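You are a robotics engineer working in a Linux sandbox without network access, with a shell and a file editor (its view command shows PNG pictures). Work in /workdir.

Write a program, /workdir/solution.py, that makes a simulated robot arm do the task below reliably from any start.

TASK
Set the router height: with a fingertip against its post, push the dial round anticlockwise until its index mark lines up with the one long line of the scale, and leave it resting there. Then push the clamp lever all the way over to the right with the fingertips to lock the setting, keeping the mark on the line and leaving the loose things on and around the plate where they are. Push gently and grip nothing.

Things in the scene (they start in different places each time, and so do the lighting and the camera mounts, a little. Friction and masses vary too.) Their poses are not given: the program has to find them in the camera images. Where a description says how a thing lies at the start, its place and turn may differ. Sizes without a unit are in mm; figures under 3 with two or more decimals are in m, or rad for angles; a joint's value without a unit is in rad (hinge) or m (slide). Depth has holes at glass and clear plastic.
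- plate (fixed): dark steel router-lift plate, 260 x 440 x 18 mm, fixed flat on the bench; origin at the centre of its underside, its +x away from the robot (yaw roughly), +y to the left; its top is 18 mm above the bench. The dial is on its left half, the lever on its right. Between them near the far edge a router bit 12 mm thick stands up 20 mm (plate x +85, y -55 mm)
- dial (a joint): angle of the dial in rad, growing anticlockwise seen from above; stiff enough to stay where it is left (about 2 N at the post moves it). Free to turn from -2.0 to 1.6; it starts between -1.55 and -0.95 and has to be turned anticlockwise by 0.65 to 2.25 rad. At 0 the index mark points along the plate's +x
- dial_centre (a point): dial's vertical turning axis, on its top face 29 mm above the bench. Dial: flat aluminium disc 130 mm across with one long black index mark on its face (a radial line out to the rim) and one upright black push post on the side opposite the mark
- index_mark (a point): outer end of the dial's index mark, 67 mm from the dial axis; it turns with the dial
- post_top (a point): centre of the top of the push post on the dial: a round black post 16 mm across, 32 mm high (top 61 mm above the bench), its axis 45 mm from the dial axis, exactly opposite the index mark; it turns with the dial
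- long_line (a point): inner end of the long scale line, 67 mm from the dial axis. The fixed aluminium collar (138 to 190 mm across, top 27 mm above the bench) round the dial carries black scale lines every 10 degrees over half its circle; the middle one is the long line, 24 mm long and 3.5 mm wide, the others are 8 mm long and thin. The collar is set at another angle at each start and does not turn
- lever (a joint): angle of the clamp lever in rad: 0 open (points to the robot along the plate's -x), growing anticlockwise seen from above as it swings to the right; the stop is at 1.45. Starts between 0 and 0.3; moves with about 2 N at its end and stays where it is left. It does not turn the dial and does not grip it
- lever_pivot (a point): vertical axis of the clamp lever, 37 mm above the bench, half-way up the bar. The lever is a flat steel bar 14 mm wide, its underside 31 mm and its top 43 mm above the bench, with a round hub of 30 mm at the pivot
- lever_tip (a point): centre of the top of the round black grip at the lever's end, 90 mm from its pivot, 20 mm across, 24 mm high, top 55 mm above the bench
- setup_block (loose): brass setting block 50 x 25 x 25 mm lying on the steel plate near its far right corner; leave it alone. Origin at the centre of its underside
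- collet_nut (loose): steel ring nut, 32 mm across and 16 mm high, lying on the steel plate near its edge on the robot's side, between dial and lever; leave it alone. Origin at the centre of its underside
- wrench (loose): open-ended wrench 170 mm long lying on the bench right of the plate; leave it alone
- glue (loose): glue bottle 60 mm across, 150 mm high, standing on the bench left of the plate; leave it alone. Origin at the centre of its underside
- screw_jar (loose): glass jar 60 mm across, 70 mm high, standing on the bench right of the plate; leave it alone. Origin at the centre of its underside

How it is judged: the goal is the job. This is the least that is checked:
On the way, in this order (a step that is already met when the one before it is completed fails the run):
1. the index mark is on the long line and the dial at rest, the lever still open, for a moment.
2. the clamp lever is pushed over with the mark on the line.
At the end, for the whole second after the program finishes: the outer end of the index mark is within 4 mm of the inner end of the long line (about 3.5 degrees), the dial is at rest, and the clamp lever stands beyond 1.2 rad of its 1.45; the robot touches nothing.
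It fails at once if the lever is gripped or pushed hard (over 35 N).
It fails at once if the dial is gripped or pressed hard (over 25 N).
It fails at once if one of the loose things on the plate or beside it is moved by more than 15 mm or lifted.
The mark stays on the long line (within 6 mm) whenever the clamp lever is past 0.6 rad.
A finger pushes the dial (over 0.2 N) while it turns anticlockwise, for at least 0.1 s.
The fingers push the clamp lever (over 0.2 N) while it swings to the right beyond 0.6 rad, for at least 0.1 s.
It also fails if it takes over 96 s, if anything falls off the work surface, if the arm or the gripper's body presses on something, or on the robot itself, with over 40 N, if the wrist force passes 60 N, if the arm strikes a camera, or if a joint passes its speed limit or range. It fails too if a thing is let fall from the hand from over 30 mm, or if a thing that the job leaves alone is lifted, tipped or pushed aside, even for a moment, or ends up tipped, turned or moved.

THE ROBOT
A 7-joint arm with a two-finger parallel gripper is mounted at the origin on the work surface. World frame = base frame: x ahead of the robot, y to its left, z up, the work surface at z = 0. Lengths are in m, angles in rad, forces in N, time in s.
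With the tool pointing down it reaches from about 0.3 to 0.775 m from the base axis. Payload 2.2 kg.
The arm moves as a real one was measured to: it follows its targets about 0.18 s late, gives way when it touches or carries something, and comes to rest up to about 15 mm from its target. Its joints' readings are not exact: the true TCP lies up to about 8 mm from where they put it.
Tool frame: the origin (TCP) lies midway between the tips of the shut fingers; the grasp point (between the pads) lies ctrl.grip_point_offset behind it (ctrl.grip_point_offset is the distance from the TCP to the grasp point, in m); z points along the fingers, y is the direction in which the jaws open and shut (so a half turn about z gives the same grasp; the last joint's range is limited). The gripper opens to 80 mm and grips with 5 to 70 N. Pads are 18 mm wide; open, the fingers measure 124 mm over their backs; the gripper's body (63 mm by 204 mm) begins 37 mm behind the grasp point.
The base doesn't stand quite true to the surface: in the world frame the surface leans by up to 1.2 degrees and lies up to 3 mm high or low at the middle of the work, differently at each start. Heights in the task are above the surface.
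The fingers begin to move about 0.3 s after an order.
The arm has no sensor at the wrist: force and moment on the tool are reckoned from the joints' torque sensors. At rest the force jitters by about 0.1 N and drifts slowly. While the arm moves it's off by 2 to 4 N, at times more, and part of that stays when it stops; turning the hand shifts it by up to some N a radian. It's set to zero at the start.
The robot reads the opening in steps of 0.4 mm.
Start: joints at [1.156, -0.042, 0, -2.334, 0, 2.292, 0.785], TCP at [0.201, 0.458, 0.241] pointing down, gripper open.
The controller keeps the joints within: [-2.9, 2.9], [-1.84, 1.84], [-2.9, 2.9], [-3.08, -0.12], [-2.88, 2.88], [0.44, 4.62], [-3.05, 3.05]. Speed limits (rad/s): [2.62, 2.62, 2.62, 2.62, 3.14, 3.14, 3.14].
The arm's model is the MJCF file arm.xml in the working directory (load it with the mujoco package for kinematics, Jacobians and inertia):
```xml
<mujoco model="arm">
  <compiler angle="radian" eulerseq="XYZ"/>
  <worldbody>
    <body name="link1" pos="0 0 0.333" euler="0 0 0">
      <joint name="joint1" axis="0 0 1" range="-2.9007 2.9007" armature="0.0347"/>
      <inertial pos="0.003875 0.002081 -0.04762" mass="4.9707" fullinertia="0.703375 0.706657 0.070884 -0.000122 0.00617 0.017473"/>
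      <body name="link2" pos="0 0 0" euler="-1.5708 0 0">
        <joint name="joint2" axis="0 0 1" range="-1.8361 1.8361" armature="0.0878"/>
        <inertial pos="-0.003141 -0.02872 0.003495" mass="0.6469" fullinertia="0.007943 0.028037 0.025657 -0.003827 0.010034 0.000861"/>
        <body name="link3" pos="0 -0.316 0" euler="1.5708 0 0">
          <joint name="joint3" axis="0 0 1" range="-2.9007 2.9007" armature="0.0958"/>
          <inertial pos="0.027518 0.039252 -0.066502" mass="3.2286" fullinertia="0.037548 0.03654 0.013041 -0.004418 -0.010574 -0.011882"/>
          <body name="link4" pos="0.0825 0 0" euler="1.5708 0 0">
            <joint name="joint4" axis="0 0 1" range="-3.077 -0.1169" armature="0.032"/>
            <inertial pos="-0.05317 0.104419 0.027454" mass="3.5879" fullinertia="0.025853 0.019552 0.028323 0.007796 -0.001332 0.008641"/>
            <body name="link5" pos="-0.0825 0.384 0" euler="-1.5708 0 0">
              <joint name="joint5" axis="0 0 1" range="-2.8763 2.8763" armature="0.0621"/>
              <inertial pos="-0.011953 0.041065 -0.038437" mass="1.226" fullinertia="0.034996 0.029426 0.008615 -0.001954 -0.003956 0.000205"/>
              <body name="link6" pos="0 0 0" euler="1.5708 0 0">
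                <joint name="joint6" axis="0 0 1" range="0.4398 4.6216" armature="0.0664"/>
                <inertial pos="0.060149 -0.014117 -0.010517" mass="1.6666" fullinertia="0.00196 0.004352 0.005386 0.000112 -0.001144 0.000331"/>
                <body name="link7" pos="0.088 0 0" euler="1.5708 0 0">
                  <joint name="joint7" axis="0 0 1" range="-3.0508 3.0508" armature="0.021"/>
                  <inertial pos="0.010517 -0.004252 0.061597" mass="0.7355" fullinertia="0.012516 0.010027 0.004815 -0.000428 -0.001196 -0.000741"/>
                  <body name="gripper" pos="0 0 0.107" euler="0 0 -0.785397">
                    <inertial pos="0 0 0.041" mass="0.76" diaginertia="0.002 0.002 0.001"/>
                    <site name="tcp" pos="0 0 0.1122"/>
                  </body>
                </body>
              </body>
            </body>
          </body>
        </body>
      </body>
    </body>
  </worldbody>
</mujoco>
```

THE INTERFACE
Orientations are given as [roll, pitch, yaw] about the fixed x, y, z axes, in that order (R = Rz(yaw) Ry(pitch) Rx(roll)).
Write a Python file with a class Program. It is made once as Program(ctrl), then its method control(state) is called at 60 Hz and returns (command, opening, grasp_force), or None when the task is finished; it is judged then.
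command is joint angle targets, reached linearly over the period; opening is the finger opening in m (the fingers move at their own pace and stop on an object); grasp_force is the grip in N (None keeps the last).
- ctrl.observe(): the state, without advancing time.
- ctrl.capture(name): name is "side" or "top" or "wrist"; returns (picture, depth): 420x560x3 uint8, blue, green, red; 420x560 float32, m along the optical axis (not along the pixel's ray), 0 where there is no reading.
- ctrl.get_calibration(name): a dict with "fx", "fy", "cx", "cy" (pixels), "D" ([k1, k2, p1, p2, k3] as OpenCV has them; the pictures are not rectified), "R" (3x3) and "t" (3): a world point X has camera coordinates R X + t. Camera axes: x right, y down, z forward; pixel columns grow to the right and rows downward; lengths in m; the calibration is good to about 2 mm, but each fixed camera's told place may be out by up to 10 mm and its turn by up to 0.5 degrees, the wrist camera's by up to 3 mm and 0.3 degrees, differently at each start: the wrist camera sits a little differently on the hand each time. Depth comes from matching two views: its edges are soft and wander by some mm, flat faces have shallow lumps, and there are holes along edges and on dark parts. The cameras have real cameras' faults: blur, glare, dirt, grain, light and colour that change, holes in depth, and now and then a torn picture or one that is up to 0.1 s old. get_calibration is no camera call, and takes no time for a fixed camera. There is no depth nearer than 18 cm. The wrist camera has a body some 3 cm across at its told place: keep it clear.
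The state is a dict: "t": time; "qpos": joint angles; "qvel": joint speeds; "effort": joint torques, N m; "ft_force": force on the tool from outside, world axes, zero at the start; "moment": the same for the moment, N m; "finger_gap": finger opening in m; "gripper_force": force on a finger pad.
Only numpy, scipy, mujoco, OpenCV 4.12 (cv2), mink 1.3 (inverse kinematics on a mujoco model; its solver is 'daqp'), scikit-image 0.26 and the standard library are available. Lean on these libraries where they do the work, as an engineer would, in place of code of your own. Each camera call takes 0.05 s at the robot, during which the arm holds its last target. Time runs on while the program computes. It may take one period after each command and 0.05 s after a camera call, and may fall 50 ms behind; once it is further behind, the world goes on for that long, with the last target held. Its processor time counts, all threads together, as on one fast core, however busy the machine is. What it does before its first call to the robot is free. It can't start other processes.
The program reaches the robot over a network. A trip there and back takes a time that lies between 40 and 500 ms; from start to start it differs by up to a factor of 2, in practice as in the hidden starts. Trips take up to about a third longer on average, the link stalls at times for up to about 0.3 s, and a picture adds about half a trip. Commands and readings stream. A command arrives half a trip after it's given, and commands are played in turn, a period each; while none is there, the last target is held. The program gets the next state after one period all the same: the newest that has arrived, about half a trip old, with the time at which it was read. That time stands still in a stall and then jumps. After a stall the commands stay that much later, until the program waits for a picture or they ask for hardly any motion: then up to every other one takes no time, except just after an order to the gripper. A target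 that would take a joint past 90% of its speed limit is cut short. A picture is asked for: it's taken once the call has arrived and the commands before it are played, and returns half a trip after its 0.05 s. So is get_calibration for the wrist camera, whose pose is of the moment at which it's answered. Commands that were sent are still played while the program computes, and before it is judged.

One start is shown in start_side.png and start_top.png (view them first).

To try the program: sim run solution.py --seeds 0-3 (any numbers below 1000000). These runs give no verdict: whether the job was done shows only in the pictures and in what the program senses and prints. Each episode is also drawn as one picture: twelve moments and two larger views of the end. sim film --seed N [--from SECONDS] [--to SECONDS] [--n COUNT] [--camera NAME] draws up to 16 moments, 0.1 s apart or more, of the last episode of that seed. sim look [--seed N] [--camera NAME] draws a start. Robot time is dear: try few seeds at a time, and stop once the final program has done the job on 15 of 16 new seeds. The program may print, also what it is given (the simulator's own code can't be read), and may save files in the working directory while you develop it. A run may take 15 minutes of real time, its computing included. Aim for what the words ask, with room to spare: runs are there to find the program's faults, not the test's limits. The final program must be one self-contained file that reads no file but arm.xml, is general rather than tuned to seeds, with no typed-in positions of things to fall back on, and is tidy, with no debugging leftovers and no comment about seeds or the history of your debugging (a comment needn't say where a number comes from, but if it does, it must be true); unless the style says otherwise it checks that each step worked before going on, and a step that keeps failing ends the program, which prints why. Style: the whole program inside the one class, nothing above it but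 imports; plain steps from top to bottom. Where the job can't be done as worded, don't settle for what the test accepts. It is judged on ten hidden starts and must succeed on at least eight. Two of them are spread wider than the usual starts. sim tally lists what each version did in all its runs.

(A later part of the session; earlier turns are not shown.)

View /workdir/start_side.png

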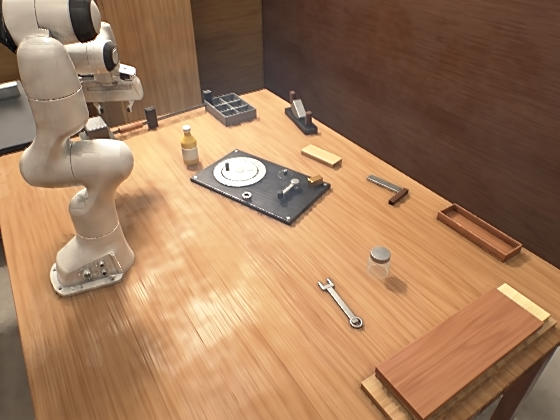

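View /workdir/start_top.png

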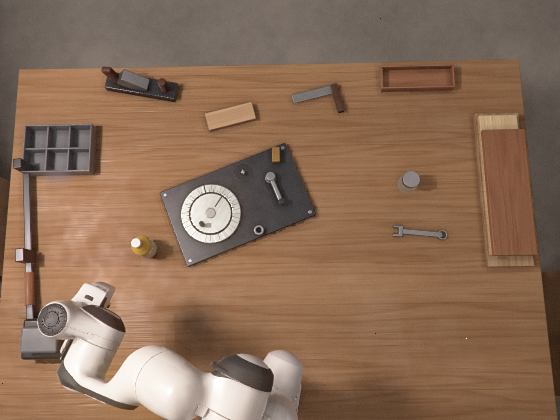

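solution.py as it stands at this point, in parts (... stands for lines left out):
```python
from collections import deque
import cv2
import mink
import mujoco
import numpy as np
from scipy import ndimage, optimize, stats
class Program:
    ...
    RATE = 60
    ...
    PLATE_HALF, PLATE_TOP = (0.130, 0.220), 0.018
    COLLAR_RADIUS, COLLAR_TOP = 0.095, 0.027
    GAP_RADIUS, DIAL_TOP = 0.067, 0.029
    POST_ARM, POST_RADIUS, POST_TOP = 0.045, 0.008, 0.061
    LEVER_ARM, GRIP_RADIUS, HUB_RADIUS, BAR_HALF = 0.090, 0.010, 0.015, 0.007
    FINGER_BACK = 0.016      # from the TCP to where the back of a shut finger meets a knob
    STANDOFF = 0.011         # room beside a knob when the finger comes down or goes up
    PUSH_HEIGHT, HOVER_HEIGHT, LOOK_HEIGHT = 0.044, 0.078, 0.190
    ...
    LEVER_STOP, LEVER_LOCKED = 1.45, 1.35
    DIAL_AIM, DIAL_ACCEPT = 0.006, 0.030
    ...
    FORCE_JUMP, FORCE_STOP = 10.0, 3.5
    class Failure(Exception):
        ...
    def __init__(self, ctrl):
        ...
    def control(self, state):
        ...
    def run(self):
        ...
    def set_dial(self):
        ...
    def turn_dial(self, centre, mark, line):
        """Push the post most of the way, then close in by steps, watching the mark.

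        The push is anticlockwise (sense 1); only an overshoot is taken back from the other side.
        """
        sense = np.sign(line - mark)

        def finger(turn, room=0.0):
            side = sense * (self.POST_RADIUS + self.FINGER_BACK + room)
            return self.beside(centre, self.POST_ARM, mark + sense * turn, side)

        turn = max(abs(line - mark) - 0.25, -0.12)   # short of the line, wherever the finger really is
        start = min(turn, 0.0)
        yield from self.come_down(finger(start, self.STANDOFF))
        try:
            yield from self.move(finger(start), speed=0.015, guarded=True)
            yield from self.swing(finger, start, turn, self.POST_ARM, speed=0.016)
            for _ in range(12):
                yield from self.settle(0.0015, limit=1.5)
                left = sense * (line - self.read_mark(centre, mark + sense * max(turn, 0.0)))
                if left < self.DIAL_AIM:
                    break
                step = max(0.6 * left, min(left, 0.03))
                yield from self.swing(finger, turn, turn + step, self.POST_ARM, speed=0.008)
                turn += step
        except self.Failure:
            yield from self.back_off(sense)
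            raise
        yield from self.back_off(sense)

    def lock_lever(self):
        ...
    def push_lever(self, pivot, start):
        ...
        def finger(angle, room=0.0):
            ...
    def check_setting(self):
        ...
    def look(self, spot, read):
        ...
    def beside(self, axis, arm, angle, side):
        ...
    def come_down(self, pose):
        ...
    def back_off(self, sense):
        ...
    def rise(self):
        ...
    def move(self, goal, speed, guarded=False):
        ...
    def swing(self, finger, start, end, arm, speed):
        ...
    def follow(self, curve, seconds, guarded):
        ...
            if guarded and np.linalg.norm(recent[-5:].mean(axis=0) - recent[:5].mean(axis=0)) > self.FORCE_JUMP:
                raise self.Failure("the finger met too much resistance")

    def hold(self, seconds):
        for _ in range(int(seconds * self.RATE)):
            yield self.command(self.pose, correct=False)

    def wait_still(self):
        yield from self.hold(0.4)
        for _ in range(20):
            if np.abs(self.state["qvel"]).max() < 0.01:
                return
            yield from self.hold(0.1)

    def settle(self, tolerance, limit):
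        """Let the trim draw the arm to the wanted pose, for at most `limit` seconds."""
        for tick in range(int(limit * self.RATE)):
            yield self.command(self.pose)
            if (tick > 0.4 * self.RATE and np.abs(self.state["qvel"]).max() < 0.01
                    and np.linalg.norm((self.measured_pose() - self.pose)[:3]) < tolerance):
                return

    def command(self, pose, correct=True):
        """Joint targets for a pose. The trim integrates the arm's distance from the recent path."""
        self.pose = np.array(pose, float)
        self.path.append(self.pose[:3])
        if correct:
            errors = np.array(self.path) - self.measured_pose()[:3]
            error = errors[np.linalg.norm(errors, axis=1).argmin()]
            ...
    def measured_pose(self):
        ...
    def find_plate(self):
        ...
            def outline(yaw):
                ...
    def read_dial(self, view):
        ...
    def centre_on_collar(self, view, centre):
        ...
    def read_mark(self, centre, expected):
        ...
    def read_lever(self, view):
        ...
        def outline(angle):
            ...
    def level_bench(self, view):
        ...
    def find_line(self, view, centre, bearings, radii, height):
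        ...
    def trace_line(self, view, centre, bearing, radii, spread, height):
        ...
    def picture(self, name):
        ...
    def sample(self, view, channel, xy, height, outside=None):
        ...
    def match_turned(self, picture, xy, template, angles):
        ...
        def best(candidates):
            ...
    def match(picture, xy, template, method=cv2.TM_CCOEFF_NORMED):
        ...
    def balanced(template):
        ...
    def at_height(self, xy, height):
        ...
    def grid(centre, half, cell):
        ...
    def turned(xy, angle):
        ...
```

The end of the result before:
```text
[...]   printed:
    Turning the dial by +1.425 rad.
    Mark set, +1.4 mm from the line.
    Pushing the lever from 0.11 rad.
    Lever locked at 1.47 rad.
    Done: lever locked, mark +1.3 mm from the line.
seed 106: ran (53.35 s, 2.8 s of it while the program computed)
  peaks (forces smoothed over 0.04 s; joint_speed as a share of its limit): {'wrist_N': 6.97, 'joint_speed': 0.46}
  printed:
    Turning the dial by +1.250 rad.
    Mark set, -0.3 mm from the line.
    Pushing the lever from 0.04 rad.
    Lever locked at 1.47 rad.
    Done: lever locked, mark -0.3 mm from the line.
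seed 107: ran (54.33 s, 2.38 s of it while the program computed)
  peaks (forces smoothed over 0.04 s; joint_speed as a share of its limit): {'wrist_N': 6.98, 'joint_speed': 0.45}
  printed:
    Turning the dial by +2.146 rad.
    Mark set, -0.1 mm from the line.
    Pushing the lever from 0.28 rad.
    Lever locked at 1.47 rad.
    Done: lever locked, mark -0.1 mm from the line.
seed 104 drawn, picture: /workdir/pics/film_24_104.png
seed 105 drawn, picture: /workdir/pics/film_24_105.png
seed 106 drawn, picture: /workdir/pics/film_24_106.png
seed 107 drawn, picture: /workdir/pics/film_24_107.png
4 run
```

```bash
cd /workdir; cat solution.py wrap.txt > dev.py; sim run dev.py --seeds 102; sim run dev.py --seeds 105; python - <<'E'
import glob,pickle,numpy as np
np.set_printoptions(precision=1,suppress=True,linewidth=170,floatmode='fixed')
for f in sorted(glob.glob('d/r_*'))[-2:]:
  log,pics,*_=pickle.load(open(f,'rb')); ts=[t for t,b,v in pics if (-v['R'].T@v['t'])[2]<.2]; print(ts)
  p=[p for t,p,*_ in log if t<ts[-1]][-1]; p0=p; c,s=np.cos(p[3]),np.sin(p[3]); R=np.array([[c,s,0],[-s,c,0],[0,0,1]])
  for t,p,m,tr,F in log[::10]:
    if ts[0]-.5<t<ts[-1]+3: print('%.2f'%t,'ref',R@(p-p0)[:3]*1e3,'meas',R@(m-p0)[:3]*1e3,'%.3f'%(m-p0)[3],'trim',R@tr*1e3,'F',R@F)
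E
```

```text
seed 102: ran (79.01 s, 1.93 s of it while the program computed)
  peaks (forces smoothed over 0.04 s; joint_speed as a share of its limit): {'wrist_N': 6.59, 'joint_speed': 0.47}
  printed:
      3.4 dial [ 0.5714  0.2062 -1.0028  0.2175]
      3.9 dial [ 0.5714  0.2062 -1.0026  0.2187]
    Turning the dial by +1.221 rad.
      15.4 mark exp,seen [-0.0319  0.0682]
      18.0 mark exp,seen [0.0581 0.1747]
      19.1 mark exp,seen [0.0881 0.1755]
      20.1 mark exp,seen [0.1181 0.1783]
      22.3 mark exp,seen [0.1481 0.2057]
      23.5 mark exp,seen [0.1604 0.2505]
      27.9 dial [0.5712 0.2063 0.2507 0.2194]
      28.4 dial [0.5712 0.2063 0.2505 0.219 ]
    Turning the dial by -0.031 rad.
      36.6 mark exp,seen [0.2506 0.2539]
      38.7 mark exp,seen [0.2506 0.2535]
      40.6 mark exp,seen [0.2506 0.2527]
      41.8 mark exp,seen [0.2506 0.2524]
      42.9 mark exp,seen [0.2506 0.2524]
      43.9 mark exp,seen [0.2206 0.2513]
      45.0 mark exp,seen [0.1906 0.2518]
      46.4 mark exp,seen [0.1606 0.2166]
      51.0 dial [0.5713 0.2065 0.1979 0.2192]
      51.5 dial [0.5712 0.2065 0.1981 0.2192]
    Mark set, -1.4 mm from the line.
      53.6 lever [ 0.5919 -0.0173  0.0328]
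      54.2 lever [ 0.5919 -0.0175  0.0232]
    Pushing the lever from 0.10 rad.
      73.6 lever [ 0.5925 -0.0163  1.3928]
      74.2 lever [ 0.591  -0.0165  1.4216]
    Lever locked at 1.48 rad.
      76.7 dial [0.5713 0.2061 0.1984 0.2191]
      77.1 dial [0.5714 0.2061 0.1985 0.2192]
    Done: lever locked, mark -1.4 mm from the line.
seed 102 drawn, picture: /workdir/pics/film_25_102.png
1 run
seed 105: ran (52.08 s, 1.66 s of it while the program computed)
  peaks (forces smoothed over 0.04 s; joint_speed as a share of its limit): {'wrist_N': 5.6, 'joint_speed': 0.47}
  printed:
      3.4 dial [ 0.4963  0.1222 -1.0954  0.33  ]
      3.8 dial [ 0.4962  0.1222 -1.095   0.3304]
    Turning the dial by +1.425 rad.
      16.1 mark exp,seen [0.0802 0.2578]
      17.3 mark exp,seen [0.1236 0.2673]
      18.3 mark exp,seen [0.1614 0.2759]
      19.8 mark exp,seen [0.194  0.3136]
      20.9 mark exp,seen [0.2106 0.3545]
      25.5 dial [0.4959 0.1221 0.3537 0.33  ]
      25.9 dial [0.4959 0.1221 0.3537 0.3302]
    Mark set, +1.6 mm from the line.
      27.8 lever [ 0.5457 -0.0972  0.1784]
      28.3 lever [ 0.5457 -0.0971  0.1784]
    Pushing the lever from 0.11 rad.
      47.1 lever [ 0.5457 -0.0969  1.5288]
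      47.6 lever [ 0.5457 -0.0969  1.5288]
    Lever locked at 1.46 rad.
      50.0 dial [0.4964 0.1223 0.3538 0.33  ]
      50.3 dial [0.4963 0.1223 0.3539 0.33  ]
    Done: lever locked, mark +1.6 mm from the line.
seed 105 drawn, picture: /workdir/pics/film_26_105.png
1 run
[15.4167, 17.9917, 19.0583, 20.1083, 22.2583, 23.4833, 36.5917, 38.6833, 40.625, 41.7917, 42.875, 43.9167, 44.975, 46.375]
15.07 ref [ 5.6 56.1  0.4] meas [ 2.0 55.1  3.3] -0.210 trim [ 0.2 -9.8  0.7] F [-0.8  4.2  2.6]
15.27 ref [ 5.6 56.1  0.4] meas [ 2.0 54.8  3.2] -0.210 trim [ 1.3 -9.4 -0.1] F [-0.8  4.3  2.0]
15.42 ref [ 5.6 56.0  0.4] meas [ 2.0 54.6  3.2] -0.210 trim [ 2.4 -9.0 -1.0] F [-0.9  4.2  1.9]
16.15 ref [ 4.7 55.0  0.4] meas [ 1.9 54.4  3.0] -0.210 trim [ 3.4 -8.7 -1.8] F [-0.7  4.1  2.6]
16.31 ref [ 3.4 53.2  0.3] meas [ 1.9 54.4  2.9] -0.205 trim [ 4.0 -8.8 -2.5] F [-0.6  4.0  2.7]
16.50 ref [ 2.9 52.4  0.3] meas [ 1.8 53.7  2.2] -0.171 trim [ 4.4 -9.1 -3.2] F [-1.0  4.4  2.8]
16.66 ref [ 2.9 52.4  0.3] meas [ 1.9 52.3  1.2] -0.137 trim [ 4.8 -9.2 -3.6] F [-1.3  4.4  3.1]
16.83 ref [ 2.9 52.4  0.3] meas [ 2.1 51.0  0.5] -0.123 trim [ 5.0 -9.0 -3.8] F [-1.1  3.9  3.1]
16.99 ref [ 2.9 52.4  0.3] meas [ 2.2 50.5  0.1] -0.121 trim [ 5.2 -8.5 -3.8] F [-0.9  3.5  3.1]
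17.15 ref [ 2.9 52.4  0.3] meas [ 2.3 50.4  0.1] -0.120 trim [ 5.4 -7.9 -3.7] F [-1.1  3.4  3.3]
17.33 ref [ 2.9 52.4  0.3] meas [ 2.3 50.5  0.1] -0.120 trim [ 5.6 -7.4 -3.6] F [-1.1  3.2  3.2]
17.50 ref [ 2.9 52.4  0.3] meas [ 2.3 50.5  0.1] -0.120 trim [ 5.8 -6.8 -3.5] F [-1.1  3.4  3.2]
17.67 ref [ 2.9 52.4  0.3] meas [ 2.3 50.5  0.1] -0.120 trim [ 6.0 -6.2 -3.4] F [-1.1  3.5  3.0]
17.82 ref [ 2.9 52.4  0.3] meas [ 2.3 50.5  0.0] -0.120 trim [ 6.1 -5.7 -3.4] F [-1.1  3.3  3.3]
17.99 ref [ 2.8 52.4  0.3] meas [ 2.3 50.5  0.1] -0.120 trim [ 6.3 -5.1 -3.3] F [-1.2  3.2  3.0]
18.48 ref [ 2.3 51.5  0.3] meas [ 2.2 50.5  0.1] -0.120 trim [ 6.4 -4.6 -3.2] F [-1.1  3.2  3.1]
18.66 ref [ 2.0 51.1  0.3] meas [ 2.3 50.5  0.1] -0.118 trim [ 6.4 -4.4 -3.1] F [-1.7  3.4  3.5]
18.82 ref [ 2.0 51.1  0.3] meas [ 2.2 50.6 -0.0] -0.103 trim [ 6.3 -4.2 -3.0] F [-1.1  3.6  2.9]
18.98 ref [ 2.0 51.1  0.3] meas [ 2.2 50.6 -0.1] -0.095 trim [ 6.3 -4.1 -2.9] F [-1.6  3.7  3.2]
19.49 ref [ 1.8 50.7  0.3] meas [ 2.1 50.6 -0.1] -0.093 trim [ 6.2 -4.0 -2.8] F [-1.4  3.6  3.1]
19.64 ref [ 1.2 49.8  0.3] meas [ 2.1 50.6 -0.1] -0.092 trim [ 6.1 -3.9 -2.7] F [-1.4  3.5  3.1]
19.82 ref [ 1.2 49.8  0.3] meas [ 2.1 50.6 -0.2] -0.078 trim [ 6.0 -3.9 -2.6] F [-1.5  3.4  3.1]
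19.98 ref [ 1.2 49.8  0.3] meas [ 2.0 50.6 -0.3] -0.066 trim [ 6.0 -3.8 -2.4] F [-1.9  3.5  3.5]
20.48 ref [ 1.2 49.7  0.3] meas [ 2.1 50.6 -0.2] -0.063 trim [ 5.9 -3.9 -2.3] F [-2.0  3.4  3.1]
20.64 ref [ 0.6 48.7  0.2] meas [ 2.0 50.6 -0.3] -0.063 trim [ 5.6 -4.1 -2.1] F [-1.9  3.4  3.3]
20.82 ref [ 0.5 48.5  0.2] meas [ 2.0 50.7 -0.3] -0.056 trim [ 5.4 -4.4 -2.0] F [-1.9  3.7  3.1]
20.99 ref [ 0.5 48.5  0.2] meas [ 1.8 50.6 -0.4] -0.039 trim [ 5.2 -4.6 -1.8] F [-2.4  3.4  3.9]
21.14 ref [ 0.5 48.5  0.2] meas [ 1.8 50.6 -0.4] -0.033 trim [ 5.0 -4.9 -1.6] F [-2.1  3.5  4.1]
21.32 ref [ 0.5 48.5  0.2] meas [ 1.8 50.6 -0.5] -0.032 trim [ 4.6 -5.5 -1.4] F [-2.3  3.8  4.1]
21.48 ref [ 0.5 48.5  0.2] meas [ 1.7 50.6 -0.5] -0.032 trim [ 4.2 -6.1 -1.1] F [-2.2  3.6  4.2]
21.64 ref [ 0.5 48.5  0.2] meas [ 1.7 50.5 -0.5] -0.031 trim [ 3.9 -6.8 -0.9] F [-2.1  3.3  4.4]
21.82 ref [ 0.5 48.5  0.2] meas [ 1.7 50.6 -0.5] -0.031 trim [ 3.5 -7.4 -0.7] F [-2.1  3.7  4.8]
21.98 ref [ 0.5 48.5  0.2] meas [ 1.7 50.5 -0.5] -0.030 trim [ 3.1 -8.0 -0.5] F [-1.8  3.7  5.0]
22.11 ref [ 0.5 48.5  0.2] meas [ 1.6 50.3 -0.6] -0.030 trim [ 2.8 -8.6 -0.2] F [-1.8  3.8  5.4]
22.70 ref [ 0.4 48.3  0.2] meas [ 1.6 48.9 -0.8] -0.031 trim [ 2.4 -9.0  0.1] F [-2.1  4.0  5.9]
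22.85 ref [ 0.2 47.9  0.2] meas [ 1.6 48.9 -0.9] -0.031 trim [ 2.1 -9.1  0.4] F [-2.3  4.2  5.8]
23.02 ref [ 0.2 47.9  0.2] meas [ 1.5 48.7 -0.9] -0.026 trim [ 1.8 -9.2  0.7] F [-2.2  4.1  6.1]
23.19 ref [ 0.2 47.9  0.2] meas [ 1.3 48.3 -0.9] -0.020 trim [ 1.5 -9.2  1.0] F [-1.6  4.2  5.6]
23.36 ref [ 0.2 47.9  0.2] meas [ 1.2 47.9 -0.9] -0.019 trim [ 1.2 -9.1  1.4] F [-1.3  3.9  5.0]
23.84 ref [ 0.2 48.4  0.2] meas [ 1.2 47.7 -0.8] -0.018 trim [ 0.9 -9.1  1.7] F [-1.2  3.8  4.7]
24.00 ref [ 0.6 52.8  0.2] meas [ 1.2 47.7 -0.8] -0.018 trim [ 0.6 -9.0  2.0] F [-1.0  3.8  4.7]
24.17 ref [ 1.1 57.6  0.2] meas [ 1.2 47.7 -0.8] -0.018 trim [ 0.3 -8.9  2.3] F [-1.0  3.9  4.5]
24.34 ref [ 1.2 58.8  0.2] meas [ 1.2 48.0 -0.8] -0.018 trim [ 0.0 -8.9  2.6] F [-0.1  2.3  3.1]
24.48 ref [ 1.2 58.8  0.2] meas [ 1.1 48.5 -0.7] -0.017 trim [-0.2 -8.7  2.9] F [0.9 1.0 1.0]
24.68 ref [ 1.2 58.8  0.2] meas [ 1.0 49.1 -0.7] -0.016 trim [-0.4 -7.5  3.2] F [1.0 0.7 1.2]
24.85 ref [ 1.2 58.8  0.2] meas [ 0.9 49.3 -0.7] -0.015 trim [-0.4 -5.7  3.5] F [1.2 0.4 0.9]
25.01 ref [ 1.2 58.8  0.2] meas [ 0.7 50.2 -0.7] -0.014 trim [-0.5 -3.8  3.8] F [1.0 0.1 1.2]
25.18 ref [ 1.2 58.8  0.2] meas [ 0.3 52.0 -0.7] -0.010 trim [-0.3 -2.0  4.1] F [0.7 0.2 1.0]
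25.35 ref [ 1.2 58.8  0.2] meas [-0.2 53.8 -0.7] -0.007 trim [ 0.0 -0.3  4.4] F [ 0.7 -0.2  0.6]
25.52 ref [ 1.2 58.8  0.2] meas [-0.6 55.3 -0.7] -0.004 trim [0.5 0.9 4.7] F [ 0.7 -0.6  0.4]
25.68 ref [ 1.2 58.8  0.2] meas [-0.9 56.5 -0.7] -0.002 trim [1.1 1.7 5.0] F [ 0.6 -0.2  0.2]
25.85 ref [ 1.2 58.8  1.9] meas [-1.2 57.5 -0.8] -0.000 trim [1.8 2.2 5.3] F [ 0.7 -0.7  0.5]
26.01 ref [ 1.2 58.8 12.7] meas [-1.3 57.9 -0.7] 0.000 trim [2.5 2.5 5.5] F [ 0.6 -0.6  0.3]
26.16 ref [ 1.2 58.8 29.8] meas [-1.0 58.2 -0.2] 0.001 trim [3.2 2.7 5.8] F [ 0.3 -0.3 -0.2]
26.32 ref [ 1.2 58.8 46.9] meas [ 2.2 59.2  6.8] 0.001 trim [3.4 2.7 5.8] F [-0.7  0.2 -1.9]
26.50 ref [ 1.2 58.8 57.7] meas [ 5.2 60.0 23.6] 0.001 trim [2.5 2.5 5.8] F [ 1.0 -0.1 -0.7]
26.68 ref [ 4.6 57.8 63.9] meas [ 6.9 60.5 43.8] 0.001 trim [1.0 2.0 5.8] F [ 1.1  0.6 -0.7]
26.85 ref [24.8 51.7 91.7] meas [ 7.8 60.7 57.0] 0.001 trim [-0.9  1.4  5.7] F [ 0.3  0.9 -0.3]
26.92 ref [ 50.4  44.1 126.8] meas [ 7.9 60.7 59.4] 0.001 trim [-2.3  0.7  6.5] F [ 0.3  0.9 -0.6]
27.17 ref [ 64.1  40.0 145.5] meas [18.6 56.5 82.3] -0.056 trim [-2.8 -0.2  6.6] F [-0.6  0.5  0.2]
27.35 ref [ 64.3  40.0 145.8] meas [ 35.7  49.2 110.6] -0.126 trim [-2.8 -0.2  6.6] F [-0.5  1.0 -1.2]
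27.52 ref [ 64.3  40.0 145.8] meas [ 53.8  41.9 139.1] -0.187 trim [-2.8 -0.2  6.6] F [0.9 0.9 0.2]
27.68 ref [ 64.3  40.0 145.8] meas [ 59.7  39.2 148.1] -0.205 trim [-2.8 -0.2  6.6] F [ 0.5  0.1 -0.5]
27.83 ref [ 64.3  40.0 145.8] meas [ 59.5  39.2 148.0] -0.209 trim [-2.8 -0.2  6.6] F [ 0.1  0.4 -1.0]
28.79 ref [ 64.3  39.9 145.8] meas [ 59.4  39.2 148.0] -0.210 trim [-2.7 -0.2  6.6] F [ 0.1  0.2 -1.1]
28.96 ref [ 61.8  37.3 140.8] meas [ 59.4  39.2 148.0] -0.210 trim [-1.3 -0.1  5.8] F [ 0.2 -0.1 -1.2]
29.13 ref [ 55.7  30.9 128.7] meas [ 59.4  39.2 147.8] -0.210 trim [0.1 0.1 5.0] F [ 0.2  0.3 -0.8]
29.27 ref [ 47.0  21.6 111.3] meas [ 58.7  39.0 145.3] -0.210 trim [1.4 0.1 4.3] F [0.9 0.3 0.7]
29.46 ref [36.8 10.7 91.0] meas [ 53.9  35.0 133.2] -0.174 trim [ 2.7 -0.3  4.0] F [1.1 0.9 0.5]
29.63 ref [26.6 -0.2 70.5] meas [ 47.3  24.7 113.1] -0.106 trim [ 3.4 -0.9  4.1] F [1.3 1.7 1.3]
29.80 ref [17.6 -9.7 52.7] meas [38.8 12.4 91.2] -0.029 trim [ 3.4 -1.3  4.4] F [1.3 1.4 0.5]
29.96 ref [ 11.3 -16.4  40.0] meas [29.8  1.1 71.3] 0.045 trim [ 2.9 -1.5  4.8] F [1.6 1.1 0.5]
30.12 ref [  8.4 -19.5  34.3] meas [21.0 -8.3 54.7] 0.110 trim [ 2.3 -1.4  5.3] F [1.7 1.0 1.5]
30.30 ref [  8.3 -19.6  34.1] meas [ 13.1 -15.6  41.6] 0.163 trim [ 1.9 -1.3  5.6] F [ 1.2  0.9 -0.5]
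30.45 ref [  8.3 -19.6  34.1] meas [  9.6 -17.9  37.1] 0.183 trim [ 1.8 -1.3  5.6] F [ 0.8  0.3 -0.3]
30.62 ref [  8.3 -19.6  34.1] meas [  9.2 -18.0  36.7] 0.189 trim [ 2.0 -1.3  5.6] F [ 1.4  0.2 -0.1]
30.79 ref [  8.3 -19.6  34.1] meas [  9.2 -18.0  36.7] 0.190 trim [ 1.8 -1.7  4.9] F [1.4 0.2 0.2]
30.97 ref [  8.3 -19.6  34.1] meas [  9.2 -18.0  36.7] 0.190 trim [ 1.5 -2.2  4.2] F [1.3 0.4 0.1]
31.12 ref [  8.3 -19.6  34.1] meas [  9.2 -18.0  36.7] 0.191 trim [ 1.2 -2.7  3.4] F [ 1.3  0.1 -0.2]
31.29 ref [  8.3 -19.6  34.1] meas [  8.9 -18.0  36.4] 0.191 trim [ 1.0 -3.2  2.6] F [ 1.3 -0.1  0.1]
31.45 ref [  8.3 -19.6  34.1] meas [  8.5 -18.3  35.9] 0.191 trim [ 0.9 -3.6  2.0] F [ 1.6 -0.0  0.3]
31.62 ref [  8.3 -19.6  33.9] meas [  8.1 -18.8  35.4] 0.191 trim [ 0.9 -4.0  1.5] F [1.6 0.1 0.0]
31.79 ref [  8.3 -19.6  31.8] meas [  7.8 -19.3  35.1] 0.191 trim [ 1.0 -4.1  1.2] F [ 1.3  0.1 -0.2]
31.96 ref [  8.3 -19.6  27.6] meas [  7.7 -19.6  34.8] 0.191 trim [ 1.2 -4.2  0.9] F [ 1.2  0.1 -0.0]
32.13 ref [  8.3 -19.6  21.9] meas [  7.6 -19.8  32.9] 0.191 trim [ 1.4 -4.1  0.8] F [0.9 0.1 0.4]
32.30 ref [  8.3 -19.6  15.4] meas [  7.3 -19.9  28.4] 0.191 trim [ 1.6 -4.1  0.8] F [ 0.2 -0.1  0.7]
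32.47 ref [  8.3 -19.6   9.2] meas [  6.7 -19.9  22.2] 0.191 trim [ 2.0 -4.0  0.8] F [ 0.2 -0.7 -0.1]
32.62 ref [  8.3 -19.6   4.2] meas [  6.0 -20.0  15.8] 0.191 trim [ 2.6 -3.9  0.8] F [-0.7 -0.4  0.5]
32.79 ref [  8.3 -19.6   1.0] meas [  5.2 -20.1   9.5] 0.191 trim [ 3.4 -3.7  0.8] F [ 0.3 -0.5  0.2]
32.94 ref [  8.3 -19.6   0.1] meas [  4.6 -20.2   4.7] 0.191 trim [ 4.4 -3.5  0.8] F [0.7 0.4 0.5]
33.12 ref [  8.3 -19.6   0.1] meas [  4.0 -20.3   1.0] 0.191 trim [ 5.6 -3.3  0.8] F [ 0.4 -0.1  0.4]
33.29 ref [  8.3 -19.6   0.1] meas [  3.9 -20.3   0.0] 0.191 trim [ 7.0 -3.1  0.8] F [0.3 0.1 0.5]
33.46 ref [  8.3 -19.6   0.1] meas [  5.0 -20.2   0.5] 0.191 trim [ 8.1 -2.9  0.8] F [-0.3  0.1 -0.1]
33.62 ref [  8.3 -19.6   0.1] meas [  6.4 -20.0   0.8] 0.191 trim [ 8.9 -2.8  0.5] F [-0.9 -0.1 -0.5]
33.79 ref [  8.3 -19.6   0.1] meas [  7.7 -19.9   0.7] 0.191 trim [ 9.2 -2.7  0.3] F [-1.2 -0.4 -0.8]
33.97 ref [  8.3 -19.6   0.1] meas [  8.6 -19.7   0.3] 0.191 trim [ 9.2 -2.7  0.2] F [-1.1 -0.4 -0.8]
34.12 ref [  8.2 -19.2   0.1] meas [  9.0 -19.7  -0.1] 0.191 trim [ 9.0 -2.6  0.2] F [-1.0 -0.4 -0.5]
34.29 ref [  7.7 -16.8   0.1] meas [  9.1 -19.7  -0.2] 0.191 trim [ 8.8 -2.6  0.3] F [-1.1 -0.6 -0.6]
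34.45 ref [  6.9 -13.1   0.1] meas [  9.1 -19.7  -0.2] 0.191 trim [ 8.6 -2.6  0.3] F [-0.9 -0.5 -0.6]
34.61 ref [  6.2 -10.0   0.1] meas [  9.1 -19.6  -0.2] 0.191 trim [ 8.3 -2.6  0.4] F [-1.2 -0.6 -0.5]
34.80 ref [ 6.0 -8.9  0.1] meas [  8.8 -17.5  -0.3] 0.195 trim [ 8.1 -2.6  0.5] F [-0.7 -1.4 -0.9]
34.96 ref [ 6.0 -8.9  0.1] meas [  8.4 -14.4  -0.2] 0.200 trim [ 7.8 -2.6  0.6] F [ 0.1 -1.0 -1.1]
35.13 ref [ 6.0 -8.9  0.1] meas [  8.2 -13.1  -0.3] 0.203 trim [ 7.3 -2.4  0.7] F [ 0.2 -0.5 -1.1]
35.30 ref [ 6.0 -8.9  0.1] meas [  8.2 -13.1  -0.2] 0.203 trim [ 6.8 -1.5  0.8] F [ 0.1 -0.7 -1.2]
35.46 ref [ 6.0 -8.9  0.1] meas [  8.2 -13.1  -0.2] 0.203 trim [ 6.1 -0.2  0.9] F [ 0.4 -0.6 -1.2]
35.62 ref [ 6.0 -8.9  0.1] meas [  8.1 -12.6  -0.3] 0.204 trim [5.4 1.0 1.0] F [ 0.4 -0.9 -1.0]
35.80 ref [ 6.0 -8.9  0.1] meas [  7.9 -11.2  -0.3] 0.206 trim [4.8 1.9 1.1] F [ 0.4 -0.6 -0.7]
35.94 ref [ 6.0 -8.9  0.1] meas [  7.8 -10.2  -0.3] 0.208 trim [4.2 2.4 1.2] F [ 0.4 -0.4 -1.1]
36.12 ref [ 6.0 -8.9  0.1] meas [ 7.7 -9.2 -0.3] 0.210 trim [3.7 2.6 1.3] F [ 0.2 -0.7 -0.9]
36.28 ref [ 6.0 -8.9  0.1] meas [ 7.6 -8.7 -0.2] 0.211 trim [3.2 2.6 1.4] F [ 0.4 -0.4 -0.9]
36.43 ref [ 6.0 -8.9  0.1] meas [ 7.6 -8.5 -0.3] 0.211 trim [2.8 2.5 1.5] F [ 0.5 -0.6 -0.8]
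36.96 ref [ 5.9 -8.8  0.1] meas [ 7.6 -8.4 -0.2] 0.211 trim [2.3 2.4 1.6] F [ 0.7 -0.5 -0.8]
37.12 ref [ 5.2 -7.9  0.1] meas [ 7.6 -8.4 -0.3] 0.211 trim [1.8 2.3 1.7] F [ 0.7 -0.6 -0.6]
37.27 ref [ 5.0 -7.7  0.1] meas [ 7.6 -8.4 -0.3] 0.211 trim [1.3 2.2 1.8] F [ 0.5 -0.7 -0.7]
37.45 ref [ 5.0 -7.7  0.1] meas [ 7.5 -8.3 -0.3] 0.202 trim [0.9 2.0 1.9] F [ 0.5 -0.7 -0.9]
37.62 ref [ 5.0 -7.7  0.1] meas [ 7.2 -8.1 -0.5] 0.198 trim [0.4 1.9 2.0] F [ 0.6 -0.4 -1.0]
37.78 ref [ 5.0 -7.7  0.1] meas [ 6.8 -8.2 -0.7] 0.197 trim [-0.1  2.0  2.3] F [ 0.7 -0.2 -0.7]
37.93 ref [ 5.0 -7.7  0.1] meas [ 6.5 -8.2 -0.9] 0.197 trim [-0.6  2.1  2.5] F [ 0.9 -0.0 -0.6]
38.12 ref [ 5.0 -7.7  0.1] meas [ 6.1 -8.3 -1.2] 0.197 trim [-0.9  2.3  2.9] F [ 1.0  0.2 -0.6]
38.29 ref [ 5.0 -7.7  0.1] meas [ 5.8 -8.2 -1.4] 0.197 trim [-1.2  2.5  3.3] F [ 0.7 -0.0 -0.5]
38.46 ref [ 5.0 -7.7  0.1] meas [ 5.6 -7.9 -1.4] 0.197 trim [-1.4  2.6  3.7] F [ 0.9  0.0 -0.7]
38.62 ref [ 5.0 -7.7  0.1] meas [ 5.6 -7.7 -1.5] 0.197 trim [-1.6  2.6  4.2] F [ 0.6  0.1 -0.6]
39.26 ref [ 4.8 -7.4  0.1] meas [ 5.5 -7.5 -1.5] 0.197 trim [-1.7  2.6  4.6] F [ 0.7 -0.2 -0.6]
39.42 ref [ 4.2 -6.6  0.1] meas [ 5.5 -7.5 -1.5] 0.197 trim [-1.9  2.6  5.1] F [ 1.0 -0.3 -0.7]
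39.59 ref [ 4.1 -6.5  0.1] meas [ 5.4 -7.3 -1.5] 0.186 trim [-2.0  2.5  5.5] F [ 0.7  0.1 -0.5]
39.75 ref [ 4.1 -6.5  0.1] meas [ 5.0 -6.4 -1.7] 0.172 trim [-2.2  2.4  6.0] F [ 1.0  0.4 -0.3]
39.79 ref [ 4.1 -6.5  0.1] meas [ 4.9 -6.2 -1.7] 0.170 trim [-2.4  2.3  6.6] F [ 0.8  0.1 -0.1]
40.10 ref [ 4.1 -6.5  0.1] meas [ 4.9 -6.0 -1.8] 0.167 trim [-2.6  2.1  7.1] F [ 0.9 -0.2 -0.2]
40.27 ref [ 4.1 -6.5  0.1] meas [ 4.9 -6.1 -1.7] 0.167 trim [-2.8  2.0  7.7] F [ 0.9  0.0 -0.0]
40.42 ref [ 4.1 -6.5  0.1] meas [ 4.9 -6.0 -1.6] 0.167 trim [-3.1  1.9  8.2] F [ 0.7  0.2 -0.1]
40.60 ref [ 4.1 -6.5  0.1] meas [ 4.9 -6.1 -1.2] 0.167 trim [-3.3  1.8  8.6] F [ 0.9  0.3 -0.5]
41.20 ref [ 3.6 -5.8  0.0] meas [ 4.3 -6.1  0.3] 0.167 trim [-3.4  1.7  8.7] F [ 0.7  0.8 -0.7]
41.33 ref [ 3.2 -5.2  0.0] meas [ 4.2 -6.1  0.3] 0.166 trim [-3.5  1.6  8.6] F [ 0.9  0.9 -0.7]
41.52 ref [ 3.2 -5.2  0.0] meas [ 3.7 -6.1  0.1] 0.148 trim [-3.5  1.6  8.6] F [ 0.5  0.2 -0.8]
41.70 ref [ 3.2 -5.2  0.0] meas [ 3.2 -5.8  0.1] 0.139 trim [-3.5  1.7  8.5] F [ 1.2  0.3 -0.8]
42.21 ref [ 3.0 -5.0  0.0] meas [ 3.1 -5.8  0.1] 0.137 trim [-3.4  1.7  8.5] F [ 1.1 -0.1 -0.7]
42.37 ref [ 2.4 -4.0  0.0] meas [ 3.1 -5.8  0.1] 0.137 trim [-3.4  1.9  8.5] F [ 1.3  0.1 -0.6]
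42.53 ref [ 2.3 -3.9  0.0] meas [ 3.0 -5.5  0.1] 0.126 trim [-3.3  2.1  8.5] F [ 1.2 -0.3 -0.7]
42.69 ref [ 2.3 -3.9  0.0] meas [ 2.6 -4.5  0.0] 0.112 trim [-3.3  2.1  8.5] F [ 0.6 -0.4 -1.2]
42.88 ref [ 2.3 -3.9  0.0] meas [ 2.4 -3.9  0.0] 0.108 trim [-3.3  2.1  8.5] F [ 0.2 -0.8 -1.0]
43.38 ref [ 1.8 -3.1  0.0] meas [ 2.4 -3.9  0.0] 0.107 trim [-3.3  2.1  8.4] F [ 0.2 -0.8 -0.9]
43.54 ref [ 1.5 -2.7  0.0] meas [ 2.3 -3.9  0.0] 0.101 trim [-3.3  2.1  8.4] F [ 0.3 -0.9 -1.3]
43.71 ref [ 1.5 -2.7  0.0] meas [ 1.9 -3.3 -0.0] 0.084 trim [-3.3  2.1  8.5] F [ 0.8 -0.9 -1.1]
43.87 ref [ 1.5 -2.7  0.0] meas [ 1.6 -2.8 -0.0] 0.079 trim [-3.3  2.1  8.5] F [ 1.2 -1.2 -1.0]
44.34 ref [ 1.3 -2.2  0.0] meas [ 1.5 -2.8  0.0] 0.077 trim [-3.3  2.1  8.5] F [ 1.4 -1.0 -1.0]
44.52 ref [ 0.8 -1.4  0.0] meas [ 1.5 -2.8  0.0] 0.076 trim [-3.3  2.1  8.5] F [ 1.2 -0.9 -1.0]
44.69 ref [ 0.7 -1.3  0.0] meas [ 1.3 -2.7 -0.0] 0.060 trim [-3.3  2.2  8.5] F [ 0.9 -1.6 -1.2]
44.84 ref [ 0.7 -1.3  0.0] meas [ 1.0 -2.7 -0.0] 0.049 trim [-3.2  2.2  8.5] F [ 1.0 -1.5 -1.5]
45.35 ref [ 0.7 -1.2  0.0] meas [ 1.0 -2.7 -0.1] 0.046 trim [-3.1  2.4  8.5] F [ 1.1 -1.7 -1.1]
45.53 ref [ 0.1 -0.3  0.0] meas [ 1.0 -2.8 -0.0] 0.046 trim [-3.2  2.8  8.5] F [ 0.6 -1.8 -1.3]
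45.67 ref [0.0 0.0 0.0] meas [ 0.9 -2.7 -0.0] 0.040 trim [-3.3  3.2  8.5] F [ 0.6 -2.0 -1.1]
45.86 ref [0.0 0.0 0.0] meas [ 0.5 -2.6 -0.0] 0.021 trim [-3.3  3.7  8.5] F [ 0.6 -2.5 -0.9]
46.02 ref [0.0 0.0 0.0] meas [ 0.3 -2.2 -0.0] 0.016 trim [-3.2  4.0  8.5] F [ 0.4 -2.3 -0.7]
46.17 ref [0.0 0.0 0.0] meas [ 0.3 -1.9 -0.0] 0.015 trim [-3.2  4.6  8.6] F [ 0.3 -2.5 -0.7]
46.36 ref [0.0 0.0 0.0] meas [ 0.2 -1.5 -0.0] 0.015 trim [-3.3  5.1  8.6] F [ 0.3 -2.4 -0.4]
46.82 ref [ 0.0 -3.2  0.0] meas [-0.0 -0.5 -0.0] 0.015 trim [-3.3  5.1  8.6] F [-0.0 -2.8 -0.2]
46.98 ref [ 0.1 -9.3  0.0] meas [-0.1 -0.5 -0.0] 0.015 trim [-3.3  5.2  8.6] F [ 0.1 -2.4 -0.4]
47.16 ref [  0.2 -12.5   0.0] meas [-0.1 -0.6  0.0] 0.015 trim [-3.3  5.2  8.6] F [ 0.3 -1.4 -0.7]
47.33 ref [  0.2 -12.5   0.0] meas [-0.5 -1.7  0.1] 0.013 trim [-3.2  5.2  8.5] F [ 0.2 -0.0 -0.3]
47.50 ref [  0.2 -12.5   0.0] meas [-0.7 -4.1  0.2] 0.009 trim [-3.0  5.0  8.5] F [ 0.4  0.4 -0.1]
47.67 ref [  0.2 -12.5   0.0] meas [-0.7 -4.7  0.2] 0.008 trim [-2.7  3.5  8.4] F [ 0.2  0.6 -0.2]
47.83 ref [  0.2 -12.5   0.0] meas [-0.7 -4.8  0.2] 0.007 trim [-2.4  1.7  8.4] F [ 0.2  0.6 -0.3]
48.00 ref [  0.2 -12.5   0.0] meas [-0.5 -6.0  0.2] 0.005 trim [-2.1 -0.2  8.3] F [ 0.4  0.7 -0.4]
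48.16 ref [  0.2 -12.5   0.0] meas [-0.2 -7.8  0.2] 0.002 trim [-2.0 -1.9  8.2] F [ 0.5  0.9 -0.1]
48.33 ref [  0.2 -12.5   0.0] meas [ 0.0 -9.7  0.2] -0.001 trim [-1.9 -2.9  8.1] F [ 0.5  1.1 -0.1]
48.50 ref [  0.2 -12.5   0.0] meas [  0.3 -11.1   0.3] -0.004 trim [-1.9 -3.6  8.1] F [0.6 1.1 0.2]
48.51 ref [  0.2 -12.5   0.0] meas [  0.3 -11.2   0.3] -0.004 trim [-1.9 -3.9  8.0] F [0.6 1.6 0.2]
48.83 ref [  0.2 -12.5   2.3] meas [  0.3 -12.3   0.2] -0.006 trim [-1.9 -4.1  7.9] F [0.6 1.1 0.0]
49.00 ref [  0.2 -12.5  13.9] meas [  0.3 -12.4   0.1] -0.006 trim [-2.0 -4.1  7.9] F [0.7 1.5 0.2]
49.16 ref [  0.2 -12.5  31.3] meas [  0.6 -12.7   0.8] -0.007 trim [-2.0 -4.1  7.9] F [ 0.6  1.0 -0.7]
49.31 ref [  0.2 -12.5  47.9] meas [  2.6 -12.5   6.6] -0.007 trim [-2.5 -4.0  8.0] F [ 0.4  0.5 -1.7]
[16.0583, 17.275, 18.2667, 19.8417, 20.875]
15.59 ref [3.5 5.6 0.0] meas [1.4 3.1 2.5] -0.147 trim [-1.4 -7.8 -0.3] F [0.6 1.8 2.7]
15.78 ref [3.5 5.6 0.0] meas [1.4 3.1 2.5] -0.147 trim [-0.7 -7.0 -1.0] F [0.6 2.1 2.7]
15.93 ref [3.5 5.6 0.0] meas [1.4 3.1 2.5] -0.147 trim [-0.1 -6.2 -1.7] F [0.5 2.0 2.6]
16.59 ref [3.4 5.5 0.0] meas [1.8 3.1 1.5] -0.147 trim [ 0.5 -5.5 -2.4] F [0.7 1.7 3.1]
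16.76 ref [2.5 4.2 0.0] meas [1.8 3.1 1.5] -0.147 trim [ 0.8 -5.0 -2.9] F [0.9 1.7 3.0]
16.92 ref [2.3 3.8 0.0] meas [1.7 3.1 1.4] -0.135 trim [ 1.0 -4.8 -3.3] F [0.4 1.6 3.2]
17.09 ref [2.3 3.8 0.0] meas [1.6 3.1 1.1] -0.113 trim [ 1.2 -4.6 -3.7] F [0.4 1.6 3.5]
17.26 ref [2.3 3.8 0.0] meas [1.6 3.1 0.8] -0.107 trim [ 1.4 -4.4 -3.9] F [0.6 1.2 3.6]
17.65 ref [1.7 3.0 0.0] meas [1.6 3.1 0.5] -0.106 trim [ 1.5 -4.2 -4.1] F [0.6 1.2 3.7]
17.82 ref [1.2 2.2 0.0] meas [1.6 3.1 0.4] -0.101 trim [ 1.5 -4.3 -4.2] F [0.2 1.3 3.9]
18.00 ref [1.2 2.2 0.0] meas [1.4 3.1 0.1] -0.078 trim [ 1.6 -4.3 -4.3] F [0.7 1.0 3.7]
18.17 ref [1.2 2.2 0.0] meas [ 1.4  3.1 -0.1] -0.070 trim [ 1.6 -4.4 -4.3] F [0.3 1.0 3.5]
18.57 ref [1.1 1.9 0.0] meas [ 1.3  3.1 -0.1] -0.067 trim [ 1.7 -4.5 -4.3] F [0.4 0.8 3.7]
18.73 ref [0.5 0.9 0.0] meas [ 1.3  3.1 -0.1] -0.066 trim [ 1.7 -4.8 -4.2] F [0.5 1.0 3.9]
18.89 ref [0.4 0.7 0.0] meas [ 1.2  3.1 -0.3] -0.052 trim [ 1.7 -5.0 -4.2] F [0.3 1.3 3.6]
19.07 ref [0.4 0.7 0.0] meas [ 1.1  3.1 -0.5] -0.037 trim [ 1.7 -5.3 -4.0] F [0.3 1.6 3.4]
19.23 ref [0.4 0.7 0.0] meas [ 1.1  3.1 -0.5] -0.034 trim [ 1.7 -5.7 -3.9] F [0.2 1.3 3.6]
19.40 ref [0.4 0.7 0.0] meas [ 1.0  3.1 -0.5] -0.033 trim [ 1.5 -6.3 -3.7] F [0.4 1.2 3.3]
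19.56 ref [0.4 0.7 0.0] meas [ 1.0  2.9 -0.6] -0.033 trim [ 1.3 -7.0 -3.5] F [0.1 1.6 3.6]
19.73 ref [0.4 0.7 0.0] meas [ 1.0  2.4 -0.6] -0.033 trim [ 1.2 -7.6 -3.4] F [-0.1  1.5  3.7]
20.20 ref [0.3 0.6 0.0] meas [ 0.9  0.9 -0.7] -0.033 trim [ 1.0 -7.8 -3.2] F [-0.0  2.0  3.1]
20.38 ref [0.0 0.1 0.0] meas [ 0.9  0.8 -0.7] -0.032 trim [ 0.8 -7.9 -3.0] F [0.1 2.1 3.0]
20.54 ref [0.0 0.0 0.0] meas [ 0.8  0.6 -0.8] -0.024 trim [ 0.7 -7.8 -2.7] F [0.3 2.1 2.6]
20.70 ref [0.0 0.0 0.0] meas [ 0.7  0.1 -0.9] -0.018 trim [ 0.6 -7.8 -2.5] F [0.5 1.9 2.7]
20.88 ref [0.0 0.1 0.0] meas [ 0.7 -0.0 -0.9] -0.017 trim [ 0.4 -7.7 -2.2] F [0.5 1.9 2.5]
21.28 ref [0.2 3.3 0.0] meas [ 0.6 -0.0 -0.9] -0.016 trim [ 0.3 -7.7 -1.9] F [0.6 1.7 2.4]
21.44 ref [0.5 8.6 0.0] meas [ 0.6 -0.0 -0.9] -0.016 trim [ 0.1 -7.7 -1.7] F [0.5 1.9 2.5]
21.58 ref [ 0.7 11.0  0.0] meas [ 0.6  0.1 -0.9] -0.016 trim [-0.1 -7.6 -1.4] F [1.3 0.8 1.4]
21.78 ref [ 0.7 11.0  0.0] meas [ 0.4  1.2 -1.1] -0.014 trim [-0.3 -7.6 -1.1] F [ 1.5 -0.5 -0.2]
21.94 ref [ 0.7 11.0  0.0] meas [ 0.2  2.0 -1.3] -0.012 trim [-0.3 -7.0 -0.8] F [ 1.2 -1.0  0.0]
22.10 ref [ 0.7 11.0  0.0] meas [ 0.2  2.3 -1.3] -0.012 trim [-0.2 -5.3 -0.4] F [ 1.5 -1.6 -0.0]
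22.27 ref [ 0.7 11.0  0.0] meas [ 0.2  2.4 -1.3] -0.011 trim [-0.2 -3.5  0.0] F [ 1.5 -1.7  0.0]
22.44 ref [ 0.7 11.0  0.0] meas [ 0.1  3.2 -1.3] -0.010 trim [-0.2 -1.6  0.4] F [ 1.5 -1.9 -0.1]
22.62 ref [ 0.7 11.0  0.0] meas [-0.1  5.0 -1.3] -0.006 trim [-0.1  0.2  0.8] F [ 1.6 -1.7 -0.3]
22.67 ref [ 0.7 11.0  0.0] meas [-0.1  5.5 -1.3] -0.005 trim [0.2 1.8 1.2] F [ 1.3 -1.6 -0.4]
22.95 ref [ 0.7 11.0  0.0] meas [-0.4  8.3 -1.3] 0.001 trim [0.5 3.1 1.6] F [ 0.7 -1.5 -0.3]
23.11 ref [ 0.7 11.0  0.0] meas [-0.6  9.6 -1.3] 0.004 trim [0.8 3.6 2.0] F [ 0.9 -1.8 -0.3]
23.28 ref [ 0.7 11.0  0.0] meas [-0.7 10.9 -1.3] 0.007 trim [1.2 3.8 2.3] F [ 1.2 -1.7 -0.4]
23.44 ref [ 0.7 11.0  1.1] meas [-0.8 11.8 -1.3] 0.009 trim [1.6 3.7 2.7] F [ 1.2 -1.8 -0.0]
23.62 ref [ 0.7 11.0 11.0] meas [-0.8 12.2 -1.3] 0.010 trim [2.1 3.4 3.1] F [ 0.7 -1.8 -0.2]
23.77 ref [ 0.7 11.0 27.7] meas [-0.8 12.2 -1.3] 0.010 trim [2.5 3.0 3.5] F [ 0.9 -1.8 -0.2]
```

```bash
cd /workdir; python - <<'E'
s=open('solution.py').read()
def rep(a,b):
    global s
    assert a in s,a
    s=s.replace(a,b)
rep("abs(line - mark) - 0.25, -0.12","abs(line - mark) - 0.3, -0.12")
rep('''            for _ in range(12):
                yield from self.settle(0.0015, limit=1.5)
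''','''            yield from self.catch_up(self.turned([0, -sense], self.pose[3]))
            for _ in range(14):   # the trim is left alone here, so the finger only moves when told to
                yield from self.wait_still()
''')
rep('''                yield from self.swing(finger, turn, turn + step, self.POST_ARM, speed=0.008)
''','''                for part in np.linspace(0, step, int((0.2 + 3 * step) * self.RATE)):
                    yield self.command(finger(turn + part), correct=False)
''')
a=s.index("    def wait_still"); b=s.index("    def settle")
s=s[:a]+'''    def wait_still(self):
        yield from self.hold(0.3)
        for _ in range(12):
            time, place = self.state["t"], self.measured_pose()[:3]
            yield from self.hold(0.15)
            if self.state["t"] > time + 0.1 and np.linalg.norm(self.measured_pose()[:3] - place) < 0.0002:
                return

    def catch_up(self, direction):
        """Let the trim work only while the arm trails the wanted pose in a direction."""
        yield from self.hold(0.5)
        for _ in range(2 * self.RATE):
            if (self.pose - self.measured_pose())[:2] @ direction < 0.002:
                return
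            yield self.command(self.pose)

'''+s[b:]
open('solution.py','w').write(s)
E
cat solution.py wrap.txt > dev.py; sim run dev.py --seeds 102 | grep -v 'lever \['; sim run dev.py --seeds 105| grep -v 'lever \['; cat solution.py wrap.txt > dev.py; sed 's/,2:-.05//' force.txt >> dev.py; sim run dev.py --seeds 39 | grep -v 'lever \['
```

```text
seed 102: ran (53.78 s, 1.87 s of it while the program computed)
  peaks (forces smoothed over 0.04 s; joint_speed as a share of its limit): {'wrist_N': 7.55, 'joint_speed': 0.47}
  printed:
      3.8 dial [ 0.5714  0.2062 -1.0018  0.2188]
      4.2 dial [ 0.5714  0.2062 -1.0022  0.2191]
    Turning the dial by +1.221 rad.
      14.9 mark exp,seen [-0.081  -0.0503]
      16.5 mark exp,seen [0.0805 0.1199]
      17.8 mark exp,seen [0.14   0.1815]
      19.0 mark exp,seen [0.17   0.2117]
      20.0 mark exp,seen [0.1772 0.2171]
      24.6 dial [0.5711 0.2063 0.2176 0.219 ]
      25.0 dial [0.5711 0.2063 0.2176 0.2193]
    Mark set, -0.1 mm from the line.
    Pushing the lever from 0.10 rad.
    Lever locked at 1.49 rad.
      51.5 dial [0.5713 0.2061 0.2173 0.2184]
      51.9 dial [0.5713 0.2061 0.2172 0.2189]
    Done: lever locked, mark -0.1 mm from the line.
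seed 102 drawn, picture: /workdir/pics/film_27_102.png
1 run
seed 105: ran (51.88 s, 1.87 s of it while the program computed)
  peaks (forces smoothed over 0.04 s; joint_speed as a share of its limit): {'wrist_N': 6.75, 'joint_speed': 0.47}
  printed:
      3.6 dial [ 0.4962  0.1222 -1.0954  0.3303]
      4.0 dial [ 0.4962  0.1222 -1.0954  0.3304]
    Turning the dial by +1.426 rad.
      15.7 mark exp,seen [0.0303 0.1898]
      16.9 mark exp,seen [0.1147 0.2829]
      18.1 mark exp,seen [0.1447 0.3084]
      19.0 mark exp,seen [0.1666 0.332 ]
      23.5 dial [0.4959 0.1221 0.332  0.3302]
      23.9 dial [0.4959 0.1221 0.332  0.3304]
    Mark set, +0.1 mm from the line.
    Pushing the lever from 0.11 rad.
    Lever locked at 1.48 rad.
      49.7 dial [0.4964 0.1223 0.3315 0.3306]
      50.1 dial [0.4963 0.1223 0.3314 0.3305]
    Done: lever locked, mark +0.1 mm from the line.
seed 105 drawn, picture: /workdir/pics/film_28_105.png
1 run
seed 39: ran (68.84 s, 2.17 s of it while the program computed)
  peaks (forces smoothed over 0.04 s; joint_speed as a share of its limit): {'wrist_N': 4.68, 'joint_speed': 0.46}
  printed:
      3.2 dial [ 0.4435  0.1497 -0.6205  0.2974]
      3.6 dial [ 0.4435  0.1497 -0.6202  0.2977]
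    Turning the dial by +0.918 rad.
      12.0 mark exp,seen [0.0676 0.1762]
      13.4 mark exp,seen [0.1824 0.3023]
      14.7 mark exp,seen [0.2216 0.343 ]
      15.7 mark exp,seen [0.2462 0.3687]
      20.4 dial [0.4437 0.1496 0.3649 0.2975]
      21.1 dial [0.4437 0.1496 0.365  0.2976]
    Turning the dial by -0.067 rad.
      29.5 mark exp,seen [0.3649 0.3715]
      30.7 mark exp,seen [0.3649 0.3706]
      31.7 mark exp,seen [0.3649 0.3706]
      32.9 mark exp,seen [0.3529 0.3705]
      34.2 mark exp,seen [0.3092 0.3698]
      35.2 mark exp,seen [0.2659 0.3696]
      36.2 mark exp,seen [0.2226 0.358 ]
      37.3 mark exp,seen [0.1864 0.2894]
      41.5 dial [0.4437 0.1496 0.2839 0.2982]
      42.0 dial [0.4436 0.1496 0.2838 0.2982]
    Mark set, -1.0 mm from the line.
    Pushing the lever from 0.23 rad.
    Lever locked at 1.48 rad.
      66.7 dial [0.4436 0.1497 0.2835 0.2978]
      67.1 dial [0.4436 0.1497 0.2835 0.2977]
    Done: lever locked, mark -1.0 mm from the line.
seed 39 drawn, picture: /workdir/pics/film_29_39.png
1 run
```

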